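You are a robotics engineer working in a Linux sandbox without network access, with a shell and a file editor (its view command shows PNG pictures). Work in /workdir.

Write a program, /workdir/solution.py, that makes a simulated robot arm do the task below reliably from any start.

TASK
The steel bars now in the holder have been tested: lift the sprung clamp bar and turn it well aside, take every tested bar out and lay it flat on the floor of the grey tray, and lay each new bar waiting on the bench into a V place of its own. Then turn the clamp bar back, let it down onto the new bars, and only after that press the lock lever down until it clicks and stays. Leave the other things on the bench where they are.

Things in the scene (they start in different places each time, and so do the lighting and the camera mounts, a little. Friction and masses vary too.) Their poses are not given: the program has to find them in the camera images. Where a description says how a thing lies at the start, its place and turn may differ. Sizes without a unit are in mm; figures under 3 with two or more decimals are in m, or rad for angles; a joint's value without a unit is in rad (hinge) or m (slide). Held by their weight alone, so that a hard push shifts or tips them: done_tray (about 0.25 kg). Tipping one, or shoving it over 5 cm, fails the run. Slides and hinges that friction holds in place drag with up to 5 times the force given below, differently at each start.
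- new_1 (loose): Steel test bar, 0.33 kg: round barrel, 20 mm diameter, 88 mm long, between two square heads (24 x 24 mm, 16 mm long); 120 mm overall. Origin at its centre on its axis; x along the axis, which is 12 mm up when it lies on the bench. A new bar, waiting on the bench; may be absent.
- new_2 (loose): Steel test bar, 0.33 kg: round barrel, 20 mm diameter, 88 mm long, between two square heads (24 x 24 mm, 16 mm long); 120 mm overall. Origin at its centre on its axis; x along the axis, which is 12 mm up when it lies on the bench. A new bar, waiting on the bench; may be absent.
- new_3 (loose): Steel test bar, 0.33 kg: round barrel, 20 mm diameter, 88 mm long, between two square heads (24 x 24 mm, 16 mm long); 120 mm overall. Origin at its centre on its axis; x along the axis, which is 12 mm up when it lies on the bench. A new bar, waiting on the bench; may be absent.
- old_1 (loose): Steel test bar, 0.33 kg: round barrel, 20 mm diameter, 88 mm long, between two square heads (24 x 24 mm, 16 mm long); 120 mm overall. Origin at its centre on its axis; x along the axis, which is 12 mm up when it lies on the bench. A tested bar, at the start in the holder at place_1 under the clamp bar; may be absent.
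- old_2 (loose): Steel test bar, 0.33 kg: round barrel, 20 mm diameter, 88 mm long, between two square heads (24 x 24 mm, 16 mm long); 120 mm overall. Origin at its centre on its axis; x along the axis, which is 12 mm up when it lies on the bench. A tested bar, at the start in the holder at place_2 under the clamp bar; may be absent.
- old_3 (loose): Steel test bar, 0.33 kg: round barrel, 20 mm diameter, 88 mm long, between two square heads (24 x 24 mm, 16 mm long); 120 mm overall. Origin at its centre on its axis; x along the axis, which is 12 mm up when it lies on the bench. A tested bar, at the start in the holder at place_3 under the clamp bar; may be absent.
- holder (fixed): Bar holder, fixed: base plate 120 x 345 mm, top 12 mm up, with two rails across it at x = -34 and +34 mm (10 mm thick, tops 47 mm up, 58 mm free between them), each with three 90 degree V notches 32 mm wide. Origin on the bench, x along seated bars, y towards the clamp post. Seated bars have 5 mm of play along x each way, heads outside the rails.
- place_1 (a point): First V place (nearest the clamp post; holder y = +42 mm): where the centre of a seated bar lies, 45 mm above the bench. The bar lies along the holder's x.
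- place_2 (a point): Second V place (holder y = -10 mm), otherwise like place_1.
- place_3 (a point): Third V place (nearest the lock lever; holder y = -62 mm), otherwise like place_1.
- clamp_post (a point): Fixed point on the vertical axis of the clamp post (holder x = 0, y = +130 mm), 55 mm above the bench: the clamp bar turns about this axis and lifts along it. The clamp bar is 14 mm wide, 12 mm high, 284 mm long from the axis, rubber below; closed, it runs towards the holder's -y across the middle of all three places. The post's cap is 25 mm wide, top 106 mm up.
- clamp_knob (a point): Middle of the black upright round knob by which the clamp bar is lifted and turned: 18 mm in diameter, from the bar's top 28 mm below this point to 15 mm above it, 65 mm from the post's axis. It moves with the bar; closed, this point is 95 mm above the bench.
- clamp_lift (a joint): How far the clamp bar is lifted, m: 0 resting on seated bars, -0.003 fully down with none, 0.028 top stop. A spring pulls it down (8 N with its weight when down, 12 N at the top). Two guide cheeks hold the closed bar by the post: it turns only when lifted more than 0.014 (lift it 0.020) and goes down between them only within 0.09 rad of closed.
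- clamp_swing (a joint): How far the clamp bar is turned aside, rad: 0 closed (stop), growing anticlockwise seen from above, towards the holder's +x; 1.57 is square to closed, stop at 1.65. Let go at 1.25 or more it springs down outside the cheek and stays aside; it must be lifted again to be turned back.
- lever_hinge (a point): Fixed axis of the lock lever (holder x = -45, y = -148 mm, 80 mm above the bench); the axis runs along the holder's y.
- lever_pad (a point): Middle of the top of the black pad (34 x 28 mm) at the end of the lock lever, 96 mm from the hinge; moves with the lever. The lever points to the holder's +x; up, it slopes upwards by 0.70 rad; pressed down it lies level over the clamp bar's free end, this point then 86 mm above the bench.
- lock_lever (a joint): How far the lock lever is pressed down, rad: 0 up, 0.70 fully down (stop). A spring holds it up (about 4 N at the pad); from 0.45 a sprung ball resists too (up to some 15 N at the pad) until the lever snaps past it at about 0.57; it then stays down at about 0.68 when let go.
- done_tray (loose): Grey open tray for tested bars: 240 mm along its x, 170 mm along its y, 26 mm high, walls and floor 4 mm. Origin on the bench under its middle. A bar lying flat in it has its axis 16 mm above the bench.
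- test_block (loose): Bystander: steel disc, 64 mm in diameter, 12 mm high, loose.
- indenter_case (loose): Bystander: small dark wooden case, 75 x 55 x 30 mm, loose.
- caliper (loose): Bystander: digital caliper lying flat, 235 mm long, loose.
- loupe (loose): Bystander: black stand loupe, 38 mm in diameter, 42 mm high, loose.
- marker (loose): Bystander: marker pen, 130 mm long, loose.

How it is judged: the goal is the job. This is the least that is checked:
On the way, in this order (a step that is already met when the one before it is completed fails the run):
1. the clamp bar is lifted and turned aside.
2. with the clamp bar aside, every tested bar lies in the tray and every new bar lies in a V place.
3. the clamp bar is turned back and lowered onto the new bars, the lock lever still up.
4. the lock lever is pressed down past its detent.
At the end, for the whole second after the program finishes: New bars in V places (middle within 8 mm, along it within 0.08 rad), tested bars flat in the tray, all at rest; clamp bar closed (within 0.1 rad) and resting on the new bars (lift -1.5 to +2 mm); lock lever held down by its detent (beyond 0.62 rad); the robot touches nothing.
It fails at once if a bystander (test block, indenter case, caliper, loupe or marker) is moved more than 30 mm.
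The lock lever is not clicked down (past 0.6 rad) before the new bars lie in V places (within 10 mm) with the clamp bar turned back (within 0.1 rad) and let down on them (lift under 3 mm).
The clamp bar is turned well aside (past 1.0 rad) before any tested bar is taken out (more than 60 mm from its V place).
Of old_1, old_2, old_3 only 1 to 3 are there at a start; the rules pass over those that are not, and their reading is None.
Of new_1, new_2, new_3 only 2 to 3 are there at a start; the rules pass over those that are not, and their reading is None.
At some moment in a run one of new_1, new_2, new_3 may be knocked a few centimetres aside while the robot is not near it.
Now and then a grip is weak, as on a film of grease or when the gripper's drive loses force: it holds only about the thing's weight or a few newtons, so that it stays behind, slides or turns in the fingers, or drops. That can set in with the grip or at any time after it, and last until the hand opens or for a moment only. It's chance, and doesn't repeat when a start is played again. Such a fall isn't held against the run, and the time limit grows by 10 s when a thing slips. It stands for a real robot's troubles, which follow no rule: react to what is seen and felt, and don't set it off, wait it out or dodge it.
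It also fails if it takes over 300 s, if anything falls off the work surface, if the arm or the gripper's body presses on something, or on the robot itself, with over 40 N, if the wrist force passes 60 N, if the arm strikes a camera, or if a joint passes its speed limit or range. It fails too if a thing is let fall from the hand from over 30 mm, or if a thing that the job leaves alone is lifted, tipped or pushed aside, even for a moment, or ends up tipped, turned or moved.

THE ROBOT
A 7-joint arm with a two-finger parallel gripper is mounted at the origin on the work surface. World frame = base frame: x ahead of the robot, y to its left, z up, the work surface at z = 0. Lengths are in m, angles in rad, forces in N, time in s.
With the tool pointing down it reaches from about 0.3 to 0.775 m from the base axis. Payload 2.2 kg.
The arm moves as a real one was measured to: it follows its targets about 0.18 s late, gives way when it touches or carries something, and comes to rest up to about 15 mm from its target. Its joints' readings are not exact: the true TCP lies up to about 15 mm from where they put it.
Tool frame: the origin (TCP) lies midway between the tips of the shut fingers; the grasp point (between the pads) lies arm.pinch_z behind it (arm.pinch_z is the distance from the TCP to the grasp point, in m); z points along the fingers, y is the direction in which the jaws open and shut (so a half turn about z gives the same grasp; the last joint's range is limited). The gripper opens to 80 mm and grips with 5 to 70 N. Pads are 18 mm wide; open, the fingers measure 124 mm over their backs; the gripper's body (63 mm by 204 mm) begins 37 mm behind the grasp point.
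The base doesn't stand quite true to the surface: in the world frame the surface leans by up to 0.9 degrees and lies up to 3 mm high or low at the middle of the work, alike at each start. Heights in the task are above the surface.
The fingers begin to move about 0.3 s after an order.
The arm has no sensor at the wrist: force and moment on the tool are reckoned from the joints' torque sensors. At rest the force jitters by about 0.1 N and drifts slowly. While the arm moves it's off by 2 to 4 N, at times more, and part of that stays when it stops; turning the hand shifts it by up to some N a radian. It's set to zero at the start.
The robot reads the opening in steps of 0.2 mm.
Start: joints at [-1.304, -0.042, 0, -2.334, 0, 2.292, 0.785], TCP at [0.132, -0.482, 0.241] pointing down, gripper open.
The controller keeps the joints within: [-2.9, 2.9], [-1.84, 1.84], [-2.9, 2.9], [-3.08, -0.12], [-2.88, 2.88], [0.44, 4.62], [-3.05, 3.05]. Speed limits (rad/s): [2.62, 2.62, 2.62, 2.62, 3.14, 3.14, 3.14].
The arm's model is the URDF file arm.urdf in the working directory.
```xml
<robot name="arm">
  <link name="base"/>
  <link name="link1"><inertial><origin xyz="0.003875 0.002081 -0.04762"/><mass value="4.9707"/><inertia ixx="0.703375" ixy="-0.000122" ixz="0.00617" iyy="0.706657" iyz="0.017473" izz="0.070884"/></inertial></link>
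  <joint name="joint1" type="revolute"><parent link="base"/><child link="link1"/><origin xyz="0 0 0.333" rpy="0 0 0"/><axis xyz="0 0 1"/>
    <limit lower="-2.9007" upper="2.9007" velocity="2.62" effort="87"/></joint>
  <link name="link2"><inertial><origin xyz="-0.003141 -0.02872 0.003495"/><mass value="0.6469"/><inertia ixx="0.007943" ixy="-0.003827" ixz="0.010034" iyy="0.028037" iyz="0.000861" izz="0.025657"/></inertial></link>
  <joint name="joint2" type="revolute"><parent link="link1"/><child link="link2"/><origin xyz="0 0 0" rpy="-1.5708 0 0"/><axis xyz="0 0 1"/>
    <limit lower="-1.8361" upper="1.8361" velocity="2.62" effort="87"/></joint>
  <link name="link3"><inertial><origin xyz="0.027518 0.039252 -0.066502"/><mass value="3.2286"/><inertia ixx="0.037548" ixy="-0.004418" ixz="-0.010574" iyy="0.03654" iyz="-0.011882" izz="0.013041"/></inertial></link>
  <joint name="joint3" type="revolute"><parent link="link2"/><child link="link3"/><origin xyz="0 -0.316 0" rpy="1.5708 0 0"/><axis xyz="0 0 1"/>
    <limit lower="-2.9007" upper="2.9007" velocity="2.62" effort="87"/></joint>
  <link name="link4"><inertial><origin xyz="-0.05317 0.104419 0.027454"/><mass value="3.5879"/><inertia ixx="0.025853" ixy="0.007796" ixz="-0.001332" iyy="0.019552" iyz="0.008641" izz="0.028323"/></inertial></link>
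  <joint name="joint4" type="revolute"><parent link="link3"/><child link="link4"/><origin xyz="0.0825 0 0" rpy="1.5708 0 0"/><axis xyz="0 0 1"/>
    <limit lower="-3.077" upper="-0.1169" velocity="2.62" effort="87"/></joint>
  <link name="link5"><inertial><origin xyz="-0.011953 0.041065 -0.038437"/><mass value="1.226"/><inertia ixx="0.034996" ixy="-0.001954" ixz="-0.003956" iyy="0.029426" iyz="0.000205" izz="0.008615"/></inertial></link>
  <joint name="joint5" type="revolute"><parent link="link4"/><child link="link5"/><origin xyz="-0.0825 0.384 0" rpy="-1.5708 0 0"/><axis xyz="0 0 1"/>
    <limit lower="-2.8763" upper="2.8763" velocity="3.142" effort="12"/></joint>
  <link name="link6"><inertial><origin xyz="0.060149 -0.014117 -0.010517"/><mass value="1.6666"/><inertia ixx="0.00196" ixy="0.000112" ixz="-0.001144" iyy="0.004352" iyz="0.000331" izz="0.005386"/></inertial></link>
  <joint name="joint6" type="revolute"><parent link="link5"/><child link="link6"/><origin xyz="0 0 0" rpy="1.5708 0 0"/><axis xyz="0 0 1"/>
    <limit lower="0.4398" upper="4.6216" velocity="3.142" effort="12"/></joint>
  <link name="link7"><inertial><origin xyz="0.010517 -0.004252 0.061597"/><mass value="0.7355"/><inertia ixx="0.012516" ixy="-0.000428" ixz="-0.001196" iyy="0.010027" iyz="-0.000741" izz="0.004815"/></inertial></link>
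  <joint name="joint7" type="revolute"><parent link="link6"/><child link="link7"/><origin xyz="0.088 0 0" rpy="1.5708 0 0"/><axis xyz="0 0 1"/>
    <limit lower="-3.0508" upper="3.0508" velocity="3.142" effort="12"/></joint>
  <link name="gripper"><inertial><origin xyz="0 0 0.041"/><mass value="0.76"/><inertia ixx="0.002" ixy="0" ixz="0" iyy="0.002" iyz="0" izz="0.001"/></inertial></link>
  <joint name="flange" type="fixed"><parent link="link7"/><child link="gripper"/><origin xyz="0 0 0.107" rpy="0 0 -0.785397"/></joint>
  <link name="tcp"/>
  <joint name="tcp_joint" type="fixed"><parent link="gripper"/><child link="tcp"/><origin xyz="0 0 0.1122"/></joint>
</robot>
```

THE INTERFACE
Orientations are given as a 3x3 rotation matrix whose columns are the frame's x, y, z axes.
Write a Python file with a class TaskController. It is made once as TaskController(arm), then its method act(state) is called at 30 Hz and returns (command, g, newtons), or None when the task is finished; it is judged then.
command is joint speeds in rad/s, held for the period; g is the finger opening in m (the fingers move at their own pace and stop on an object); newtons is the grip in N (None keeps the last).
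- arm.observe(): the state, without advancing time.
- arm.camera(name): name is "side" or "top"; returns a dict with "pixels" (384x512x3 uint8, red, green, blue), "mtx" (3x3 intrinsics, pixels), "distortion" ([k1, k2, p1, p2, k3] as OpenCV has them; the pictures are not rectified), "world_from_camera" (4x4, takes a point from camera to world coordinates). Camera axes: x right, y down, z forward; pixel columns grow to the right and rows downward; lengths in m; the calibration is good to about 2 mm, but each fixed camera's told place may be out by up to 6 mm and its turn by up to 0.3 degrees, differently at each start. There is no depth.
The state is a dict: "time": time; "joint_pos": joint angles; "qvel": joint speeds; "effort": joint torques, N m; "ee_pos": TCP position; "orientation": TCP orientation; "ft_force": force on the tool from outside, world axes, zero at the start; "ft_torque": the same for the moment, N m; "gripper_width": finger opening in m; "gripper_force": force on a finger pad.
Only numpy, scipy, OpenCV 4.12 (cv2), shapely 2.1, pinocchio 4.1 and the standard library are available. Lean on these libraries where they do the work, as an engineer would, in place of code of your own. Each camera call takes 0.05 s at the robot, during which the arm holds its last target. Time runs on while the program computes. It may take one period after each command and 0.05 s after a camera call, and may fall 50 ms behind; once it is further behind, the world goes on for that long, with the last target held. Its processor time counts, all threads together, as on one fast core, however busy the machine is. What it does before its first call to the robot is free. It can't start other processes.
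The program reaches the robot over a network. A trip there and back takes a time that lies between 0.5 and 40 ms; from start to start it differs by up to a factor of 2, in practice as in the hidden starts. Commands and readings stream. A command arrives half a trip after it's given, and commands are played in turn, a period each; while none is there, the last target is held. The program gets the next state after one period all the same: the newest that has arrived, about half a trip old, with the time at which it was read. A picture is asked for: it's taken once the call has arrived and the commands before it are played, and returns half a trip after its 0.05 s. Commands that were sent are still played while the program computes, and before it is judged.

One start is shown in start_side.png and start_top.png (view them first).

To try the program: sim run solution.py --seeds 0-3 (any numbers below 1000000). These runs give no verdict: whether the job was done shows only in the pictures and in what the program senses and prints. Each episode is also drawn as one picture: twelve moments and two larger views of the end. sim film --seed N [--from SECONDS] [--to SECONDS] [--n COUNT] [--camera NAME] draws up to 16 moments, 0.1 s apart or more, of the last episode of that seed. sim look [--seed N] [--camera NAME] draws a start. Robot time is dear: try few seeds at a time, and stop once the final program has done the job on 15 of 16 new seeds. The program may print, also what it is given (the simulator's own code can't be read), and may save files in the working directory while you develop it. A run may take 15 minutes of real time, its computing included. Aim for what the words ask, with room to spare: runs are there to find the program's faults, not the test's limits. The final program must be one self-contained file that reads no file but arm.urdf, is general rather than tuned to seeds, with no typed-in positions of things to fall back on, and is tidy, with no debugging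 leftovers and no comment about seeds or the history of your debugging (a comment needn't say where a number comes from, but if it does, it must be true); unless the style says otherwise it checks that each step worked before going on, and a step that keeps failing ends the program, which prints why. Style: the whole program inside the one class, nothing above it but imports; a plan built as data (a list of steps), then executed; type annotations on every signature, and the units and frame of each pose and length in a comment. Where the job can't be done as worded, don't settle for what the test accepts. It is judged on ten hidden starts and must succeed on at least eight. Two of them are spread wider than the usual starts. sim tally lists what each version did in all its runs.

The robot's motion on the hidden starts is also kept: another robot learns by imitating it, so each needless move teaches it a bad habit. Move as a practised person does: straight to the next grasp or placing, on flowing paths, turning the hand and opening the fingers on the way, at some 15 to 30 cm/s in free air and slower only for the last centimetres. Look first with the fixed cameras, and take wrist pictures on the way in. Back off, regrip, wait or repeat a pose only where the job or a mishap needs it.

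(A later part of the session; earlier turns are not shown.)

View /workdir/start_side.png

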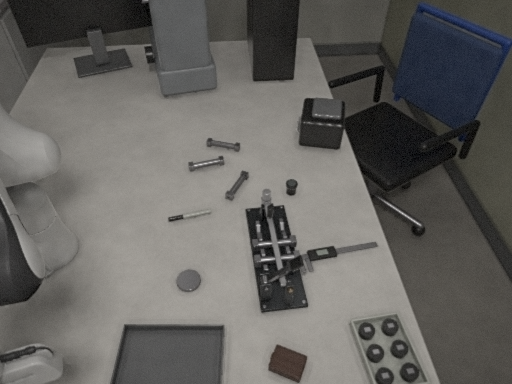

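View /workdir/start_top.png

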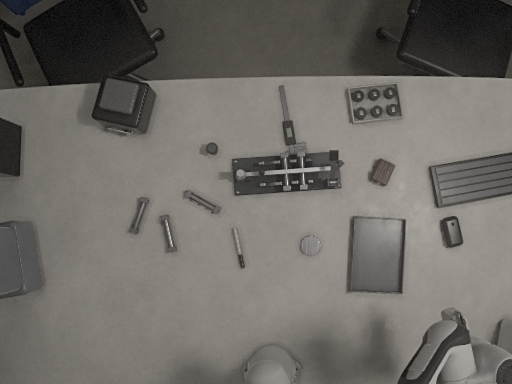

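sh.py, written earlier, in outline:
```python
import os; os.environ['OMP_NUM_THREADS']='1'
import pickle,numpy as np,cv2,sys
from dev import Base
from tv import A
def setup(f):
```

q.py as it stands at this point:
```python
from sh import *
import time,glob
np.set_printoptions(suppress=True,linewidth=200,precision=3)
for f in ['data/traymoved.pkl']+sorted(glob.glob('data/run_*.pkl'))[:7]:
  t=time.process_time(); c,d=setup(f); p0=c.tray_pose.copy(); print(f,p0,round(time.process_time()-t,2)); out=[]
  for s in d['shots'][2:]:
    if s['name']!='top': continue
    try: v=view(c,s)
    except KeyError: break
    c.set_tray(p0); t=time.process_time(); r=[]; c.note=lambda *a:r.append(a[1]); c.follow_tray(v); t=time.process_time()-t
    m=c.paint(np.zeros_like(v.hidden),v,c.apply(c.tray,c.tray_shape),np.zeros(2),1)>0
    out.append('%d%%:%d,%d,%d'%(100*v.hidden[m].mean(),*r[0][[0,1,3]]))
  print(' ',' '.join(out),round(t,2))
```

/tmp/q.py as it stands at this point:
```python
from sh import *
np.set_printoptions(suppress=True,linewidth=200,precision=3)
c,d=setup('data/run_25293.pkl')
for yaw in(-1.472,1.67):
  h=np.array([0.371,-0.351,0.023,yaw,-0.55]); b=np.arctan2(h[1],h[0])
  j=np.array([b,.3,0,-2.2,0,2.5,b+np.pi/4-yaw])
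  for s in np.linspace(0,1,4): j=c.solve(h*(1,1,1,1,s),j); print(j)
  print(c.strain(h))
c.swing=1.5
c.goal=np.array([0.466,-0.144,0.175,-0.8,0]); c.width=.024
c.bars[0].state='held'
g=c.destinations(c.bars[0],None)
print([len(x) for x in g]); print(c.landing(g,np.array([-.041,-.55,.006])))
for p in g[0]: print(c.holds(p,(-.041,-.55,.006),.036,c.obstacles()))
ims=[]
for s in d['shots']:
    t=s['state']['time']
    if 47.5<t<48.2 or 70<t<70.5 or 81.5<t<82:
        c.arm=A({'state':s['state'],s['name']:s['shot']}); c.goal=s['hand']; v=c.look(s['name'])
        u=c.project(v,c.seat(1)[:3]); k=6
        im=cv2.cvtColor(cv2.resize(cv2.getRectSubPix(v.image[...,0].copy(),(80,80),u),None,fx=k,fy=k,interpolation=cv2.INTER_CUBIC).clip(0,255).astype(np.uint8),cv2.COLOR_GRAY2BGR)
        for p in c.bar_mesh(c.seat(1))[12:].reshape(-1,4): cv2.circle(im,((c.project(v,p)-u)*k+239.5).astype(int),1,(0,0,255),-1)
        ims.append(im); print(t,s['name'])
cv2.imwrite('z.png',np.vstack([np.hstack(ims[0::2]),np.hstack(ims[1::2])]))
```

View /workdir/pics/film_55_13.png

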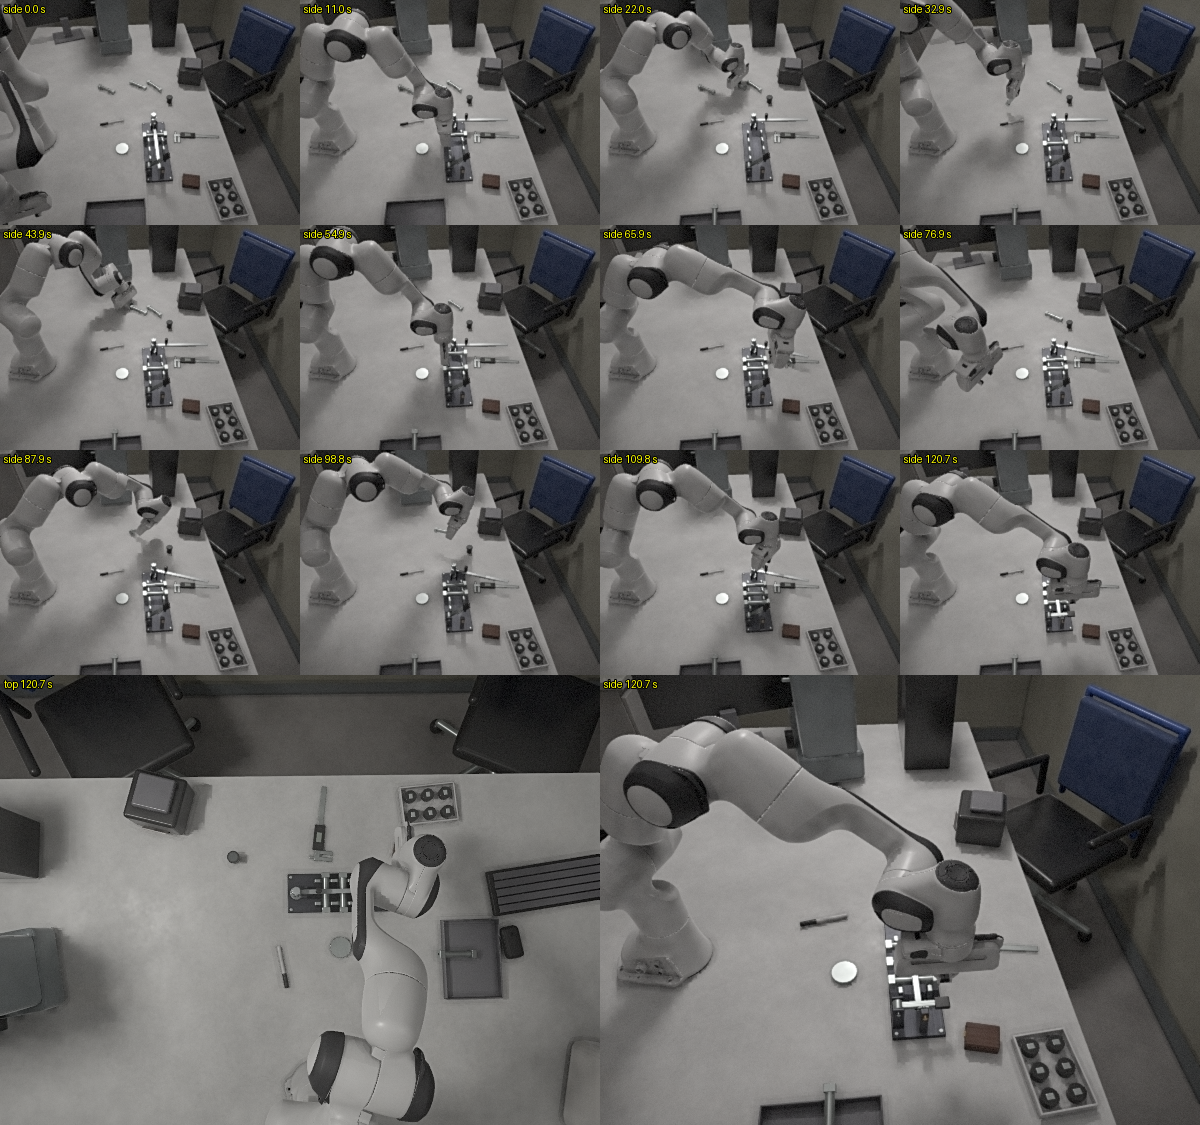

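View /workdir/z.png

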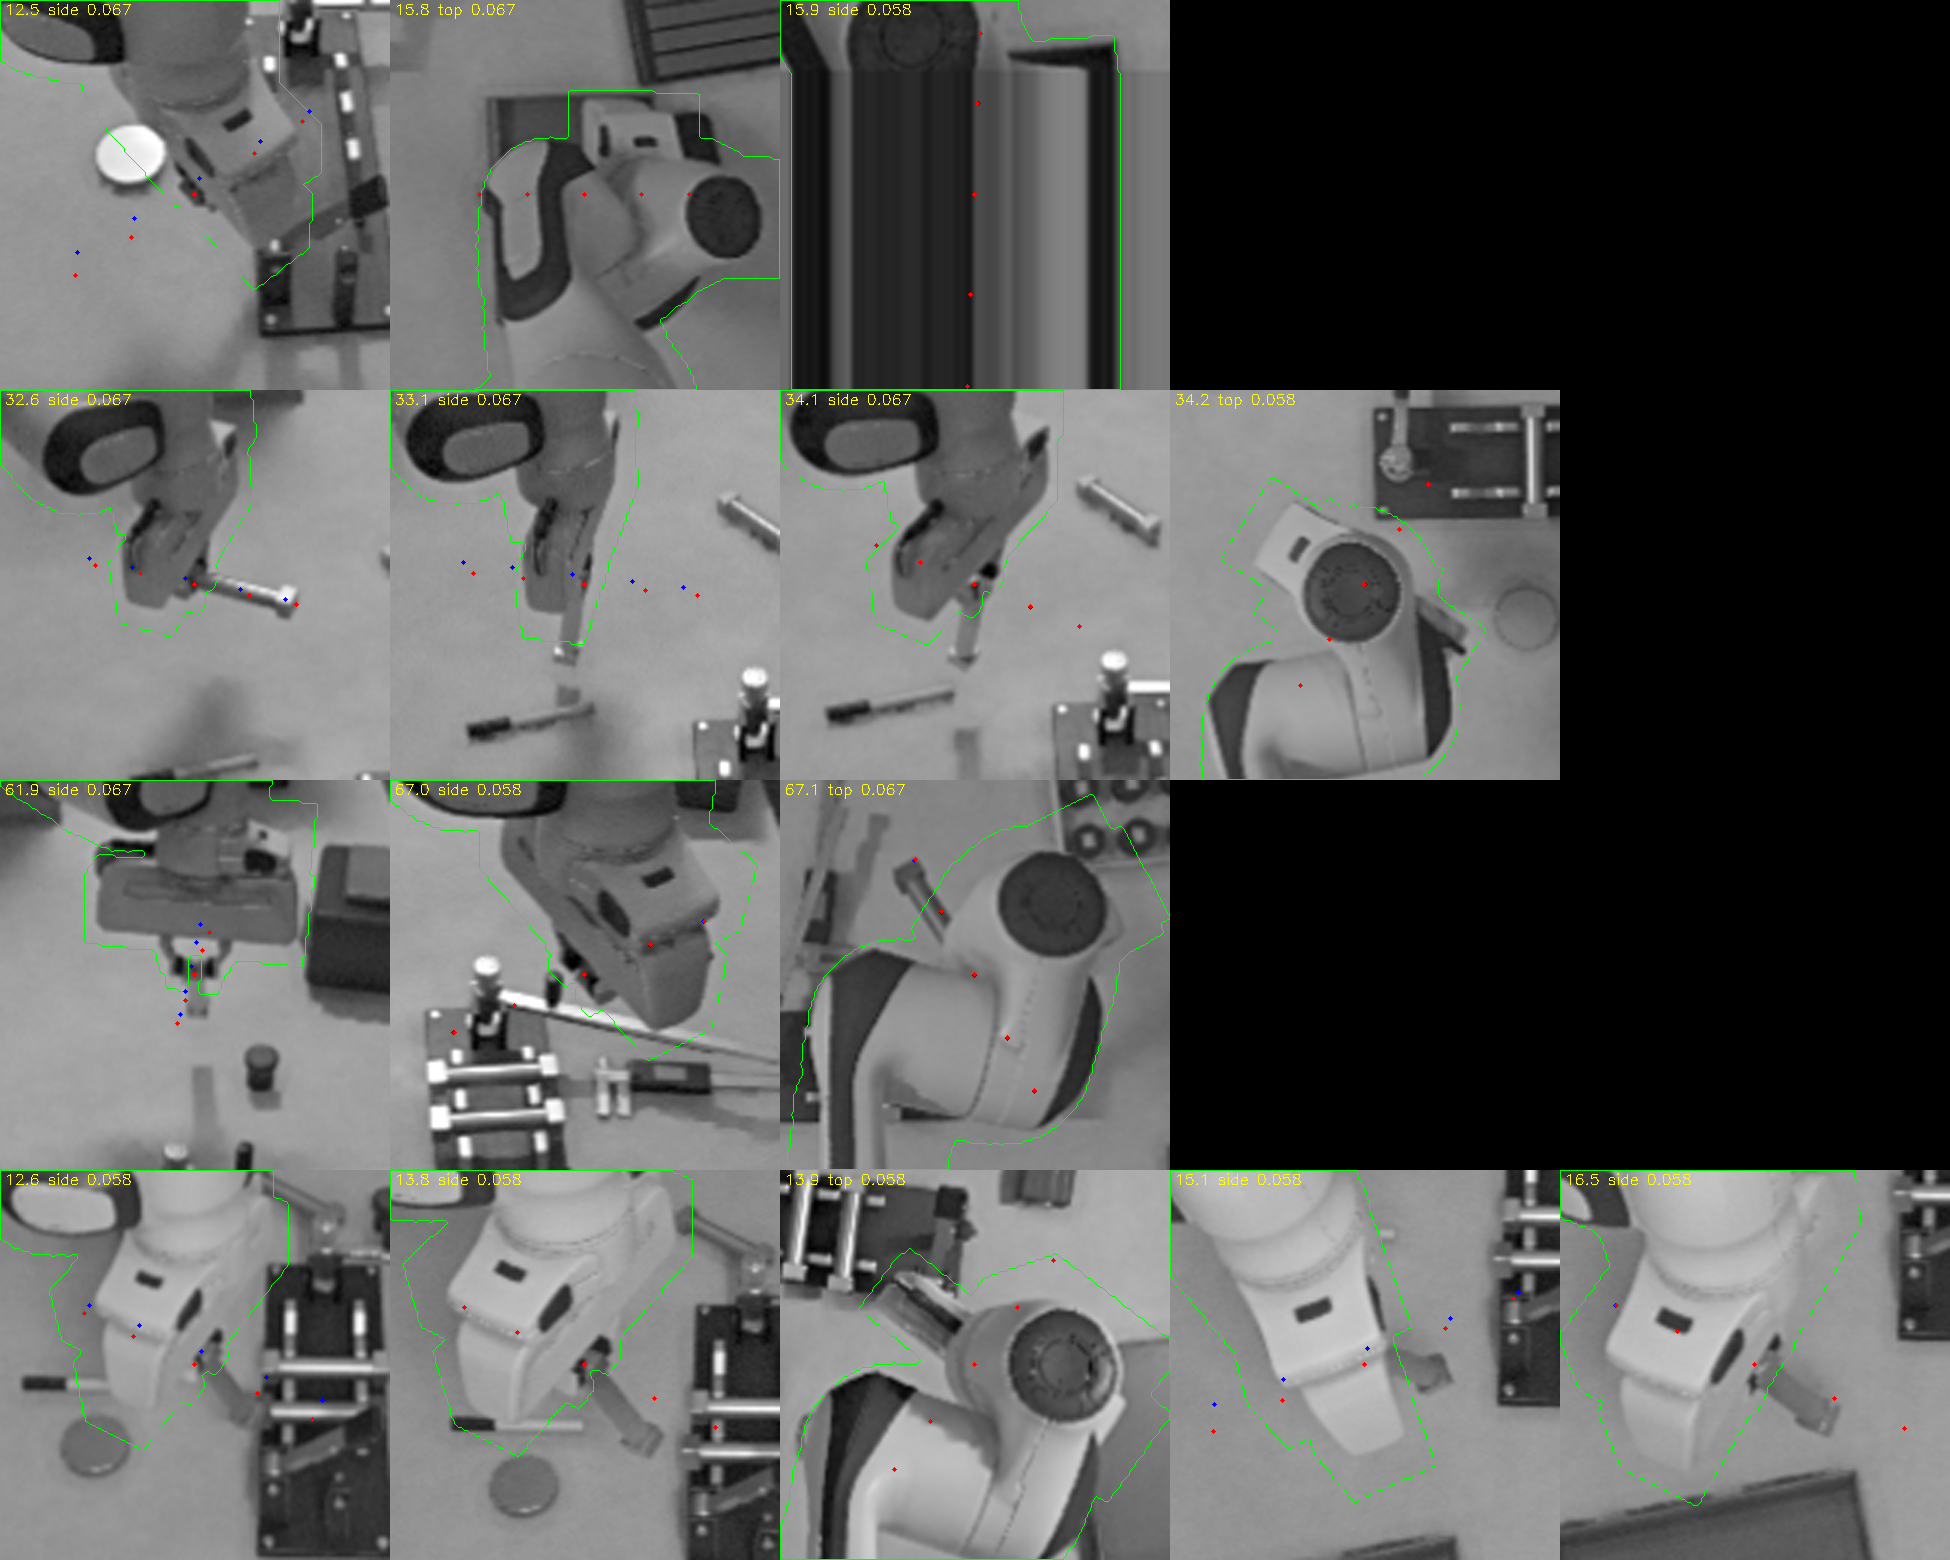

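```bash
cd /workdir && cat > q.py <<'E'
from sh import *
import time,glob
np.set_printoptions(suppress=True,linewidth=200,precision=3)
for f in ['data/r12.pkl','data/r13.pkl','data/traymoved.pkl','data/run_14991.pkl','data/run_43324.pkl']:
  c,d=setup(f); print(f)
  for s in d['shots'][2:]:
    st=s['state']
    if s['name']!='side' or not .0225<st['gripper_width']<.025 or s['hand'][2]<.08: continue
    v=view(c,s); c.swing=1.5
    o=[]
    for sg in(1,-1):
        turns=np.arange(0,12)*.16*sg; lean=.25*sg if abs(v.hand[4])>.15 else 0
        ms=[c.bar_mesh(c.held_pose(v.hand,np.array([.055*sg,lean+t,.002])),v.eye) for t in turns]
        b=c.likeliest([v],ms+[ms[0][:0]],c.holder_top(1.5,.7)); o.append((b[-1]-b[:-1]).round().astype(int))
    print('%.1f'%st['time'],'%.2f %.2f'%tuple(v.hand[3:]),o[0],o[1])
c,d=setup('data/r13.pkl')
S=[s for s in d['shots'] if 27.3<s['state']['time']<27.8]
V=[view(c,s) for s in S]; c.follow_tray(V[0]); 
for p in([ 0.392,-0.421,0.03,1.582,-0.248],[ 0.289,-0.478,0.016,1.63,0],[0.442,-0.377,0.012,0.048,0]):
    m=c.bar_mesh(np.array(p)); c.bars[0].state='lost'; print(c.likeliest(V,[m,m[:0]],c.holder_top(1.5,.7)))
u=c.project(V[0],c.tray_pose[:3]); k=6
cv2.imwrite('z.png',cv2.resize(cv2.getRectSubPix(V[0].image[...,0].copy(),(100,100),u),None,fx=k,fy=k,interpolation=cv2.INTER_CUBIC).clip(0,255).astype(np.uint8))
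E
python q.py
```

View /workdir/z.png

```text
data/r12.pkl
12.6 -0.63 0.00 [ 1  2  3  3  3  3  4  3  7 14 22 39] [-143  -53  195  148  129  135  167  151   98   77   56   44]
13.8 -0.66 -0.00 [ 10  13  18  21  23  22  21  -1 -21 -13   7  61] [-273 -278 -105  112  347  489  470  359  190   65   35    0]
15.1 0.24 -0.22 [  9   3   3   5   4   0   0   0   1  13  40 120] [-270 -120   51   77  103  167   83   46    8    0    0    0]
16.5 -0.54 -0.00 [  0   0   2   6   9   9   8   6   4  37  67 102] [101 122 146 203 270 316 305 225 159  86 115  52]
17.6 0.23 -0.20 [-34   4   0   0   0   0   0   0  23  58  17   4] [  8   9  34 124  53   1   5  63  72   0   0   0]
36.4 2.49 -0.25 [-169 -242 -338 -388 -299  -91    2    0    0    0    0  -24] [-497 -420 -324 -181  -91  -38  -11    0    0    4   26  -21]
40.1 -0.87 -0.00 [  1   2   5   6   4   4   4 -14 133 487 119  53] [-1297 -1368 -1386 -1345 -1092  -666  -217   -92    26   137   403   489]
41.2 0.06 -0.20 [   5    2    1    1    0    0    0    0    0    3 -113 -309] [-456 -333  -95  -39 -144 -273 -134   10    3    0    0    0]
69.8 2.65 -0.25 [-448 -539 -531 -484 -439 -176   -1    3    0    1    2    4] [ 91  65  28  18  13   6   5  11  10  17  11 -87]
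80.4 1.05 -0.02 [ 634  878 1062 1020  878  663  420  168   54  122  194  105] [  0  -1  -2  -2  -2  -3  -1 -87 -25  88   2 -58]
87.7 0.52 0.00 [1 1 2 4 6 6 4 2 1 1 3 3] [51 13  2  1  2  1  1  0  0  0  0  0]
data/r13.pkl
12.5 0.61 -0.00 [-6 -6 -6 -5 -3 -3 -2 -2 -2 -1 -1  0] [3 0 0 0 0 0 0 0 0 0 0 0]
32.6 2.78 0.00 [367 376 266  38  -7 -10 -10 -13 -13 -10  -8  -5] [ 1  0  1  2  3  3  1  2  3  2 -1  0]
33.1 2.92 0.01 [ -1  -3  -4  -4  -3  -1   2   6  10   9  20 121] [  1  -1  -1   0   3   6   6  25 145  80  -4   2]
34.1 2.56 -0.00 [  1   1   0   1   1   1   3   6   5  32 187 350] [ 10  18  19  20  20  19  13  65 316 272  84  43]
34.9 2.56 0.18 [ -1   1   1   9   5   6  10  37 148 418 438 195] [ 23  24  21  25  35 141 435 454 182  46  29  17]
41.0 2.50 -0.01 [ 32 131 414 814 862 611 201  36  18  19  22  25] [  7   9  11  11   2  -2  -4  -6  -6  -8 -12 -12]
41.5 2.51 0.05 [ 26 135 348 747 844 616 200  39  17  13  14  19] [ 10  11  13  11   6   0  -2  -6  -6  -9 -15 -17]
53.7 2.75 -0.00 [417 408  83  26  21  16   6   6   4   0   1   1] [ 2  5 14 15  8  3  2  2  1  0  1  8]
61.9 1.32 0.25 [45 21 11  9 17 15 67 85 64 47 65 99] [ 80  76 116 241 191 119  86  60  57  76  66  11]
67.0 0.46 0.00 [-240 -266 -431 -324 -211 -229 -302 -406 -246 -109   59   11] [   3    2    2    2    2    3   17   16    5   26  -36 -227]
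68.3 0.03 0.21 [ 5  4  3  3  2  2  2  2  1  0 -1 -1] [ 617  537   45  -91 -142    8   -2   -7   -8   -7   -6   -4]
82.6 -0.40 0.25 [388 734 820 366  34  48  47  41  35  -3 -30 -45] [ -1   3   6   4 -36 -63 -47 -34  -2   1   1   0]
84.2 0.49 -0.00 [  -2   -6  -24  -62 -119 -185 -260 -316 -313 -151  158  370] [   6    8    8    8    8   13   39  100  283  267 -109 -244]
85.2 0.09 0.20 [ -2  -3  -4  -3  -1  -1  -1   2  16 286 481 189] [-76   0   2   3   3 121 458 434  28  19  27  22]
99.1 -0.39 0.25 [552 470  41  -5  -5  -3   1   1   2   3   4   3] [-398 -483 -412 -142  -27    0    0    0    1    1    1    0]
data/traymoved.pkl
17.4 -0.63 0.00 [ 1  2  3  3  3  4  3  3  6 12 19 35] [-94 -15 153 119 105  95 114 106  86  73  53  43]
17.9 -0.80 0.00 [ 9 13 16 19 21 20 19  9 19 23 22 32] [201 314 397 454 376 352 315 179  90  62  58  57]
19.2 0.15 -0.18 [ 9  4  4  7  3  0  0  0  2 15 27 51] [-137 -125  -14   65   63   59   54   74   24    0    0    0]
19.9 0.43 -0.22 [-180  -93  -31    0    4    0    0    0    0    5   18   22] [-52   0   1   5  11  20  29   8   0   0   0   2]
20.8 0.69 -0.29 [-314 -231 -119  -44  -22    2    0    0    0    0    4   12] [-1 -2 -2 -4  0  7  8  0  0  0  0  0]
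54.0 2.49 -0.25 [ -82 -134 -211 -309 -323 -141  -18   -1    0    0    3   -3] [ 229  -99 -148  -30  -48    5   19    0    0    5   58  -18]
83.2 2.65 -0.25 [-422 -510 -495 -466 -433 -188   -4    3    0    1    2    3] [  73   56   35   21   16    5    6   12    8   11    8 -101]
90.5 3.66 -0.00 [69 10  3  2  2  2  1  0  1  1  1  1] [1 1 2 5 7 6 4 1 1 2 3 3]
data/run_14991.pkl
11.6 -0.64 -0.00 [  20   20   19   19   18   18   19    2  -11 -131 -312 -356] [  65 -134 -271 -301 -288 -390 -440 -451 -425 -369 -227    2]
12.0 -0.95 -0.00 [  14   15   15   15   14   14   10   -8  -61  -77 -109 -162] [434 328 282 240 151  76  36 -23 -63 -72 -37 -30]
29.7 0.65 -0.25 [ 2  0  0  0  0  0  0  0 89 53 52 74] [285 235 145  46  11  75  20  50  92   3   0   0]
45.9 -0.30 0.00 [ 2  1  1  1  3  3  1  2  3  6 -1 -9] [97 74 44 28 18 11  8 13 22 34 47 34]
data/run_43324.pkl
11.9 -0.58 -0.00 [   2    2    3    3    3    4    3    6   17   32  -30 -165] [ -23  -71  -94 -125 -116 -156 -163 -146 -155  -74    6   32]
34.9 0.06 0.25 [  0   0   0   1   0   2   5  10  10 144 273 138] [  1   0  -1  -1  -3 103 261 179  22  22  22  15]
35.8 0.05 0.25 [ -1  -2  -3  -3  -1  -2  -3  -4  -2 120 362 141] [ -9   1   0  -2  -4  97 353 188   6  11  13  12]
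36.3 -0.06 0.32 [  2   1   1   3   3   1   4  15  27  27 211 293] [  1  -1  -3  -4  11 244 340  33  32  32  16   4]
43.6 -0.40 0.01 [  3   4 -16  -2   2   6   5   3   3   5   4   3] [607 291  80  46  23  11   5  -2  -4  -3   0   1]
50.4 -0.32 0.25 [461 364  37  21  13   5   1   0   0 -12 -17  -1] [  2   2   2   1   0   0 -13 -19   1   1   1   1]
60.6 1.56 -0.20 [-213 -218 -222 -207 -191 -186 -162 -107  -75  -46    5    3] [   3    3    3    3    3    3    5  -35  -78  -86 -165 -194]
[241.042 522.23 ]
[15.867 35.737]
[ 539.811 1232.884]
```

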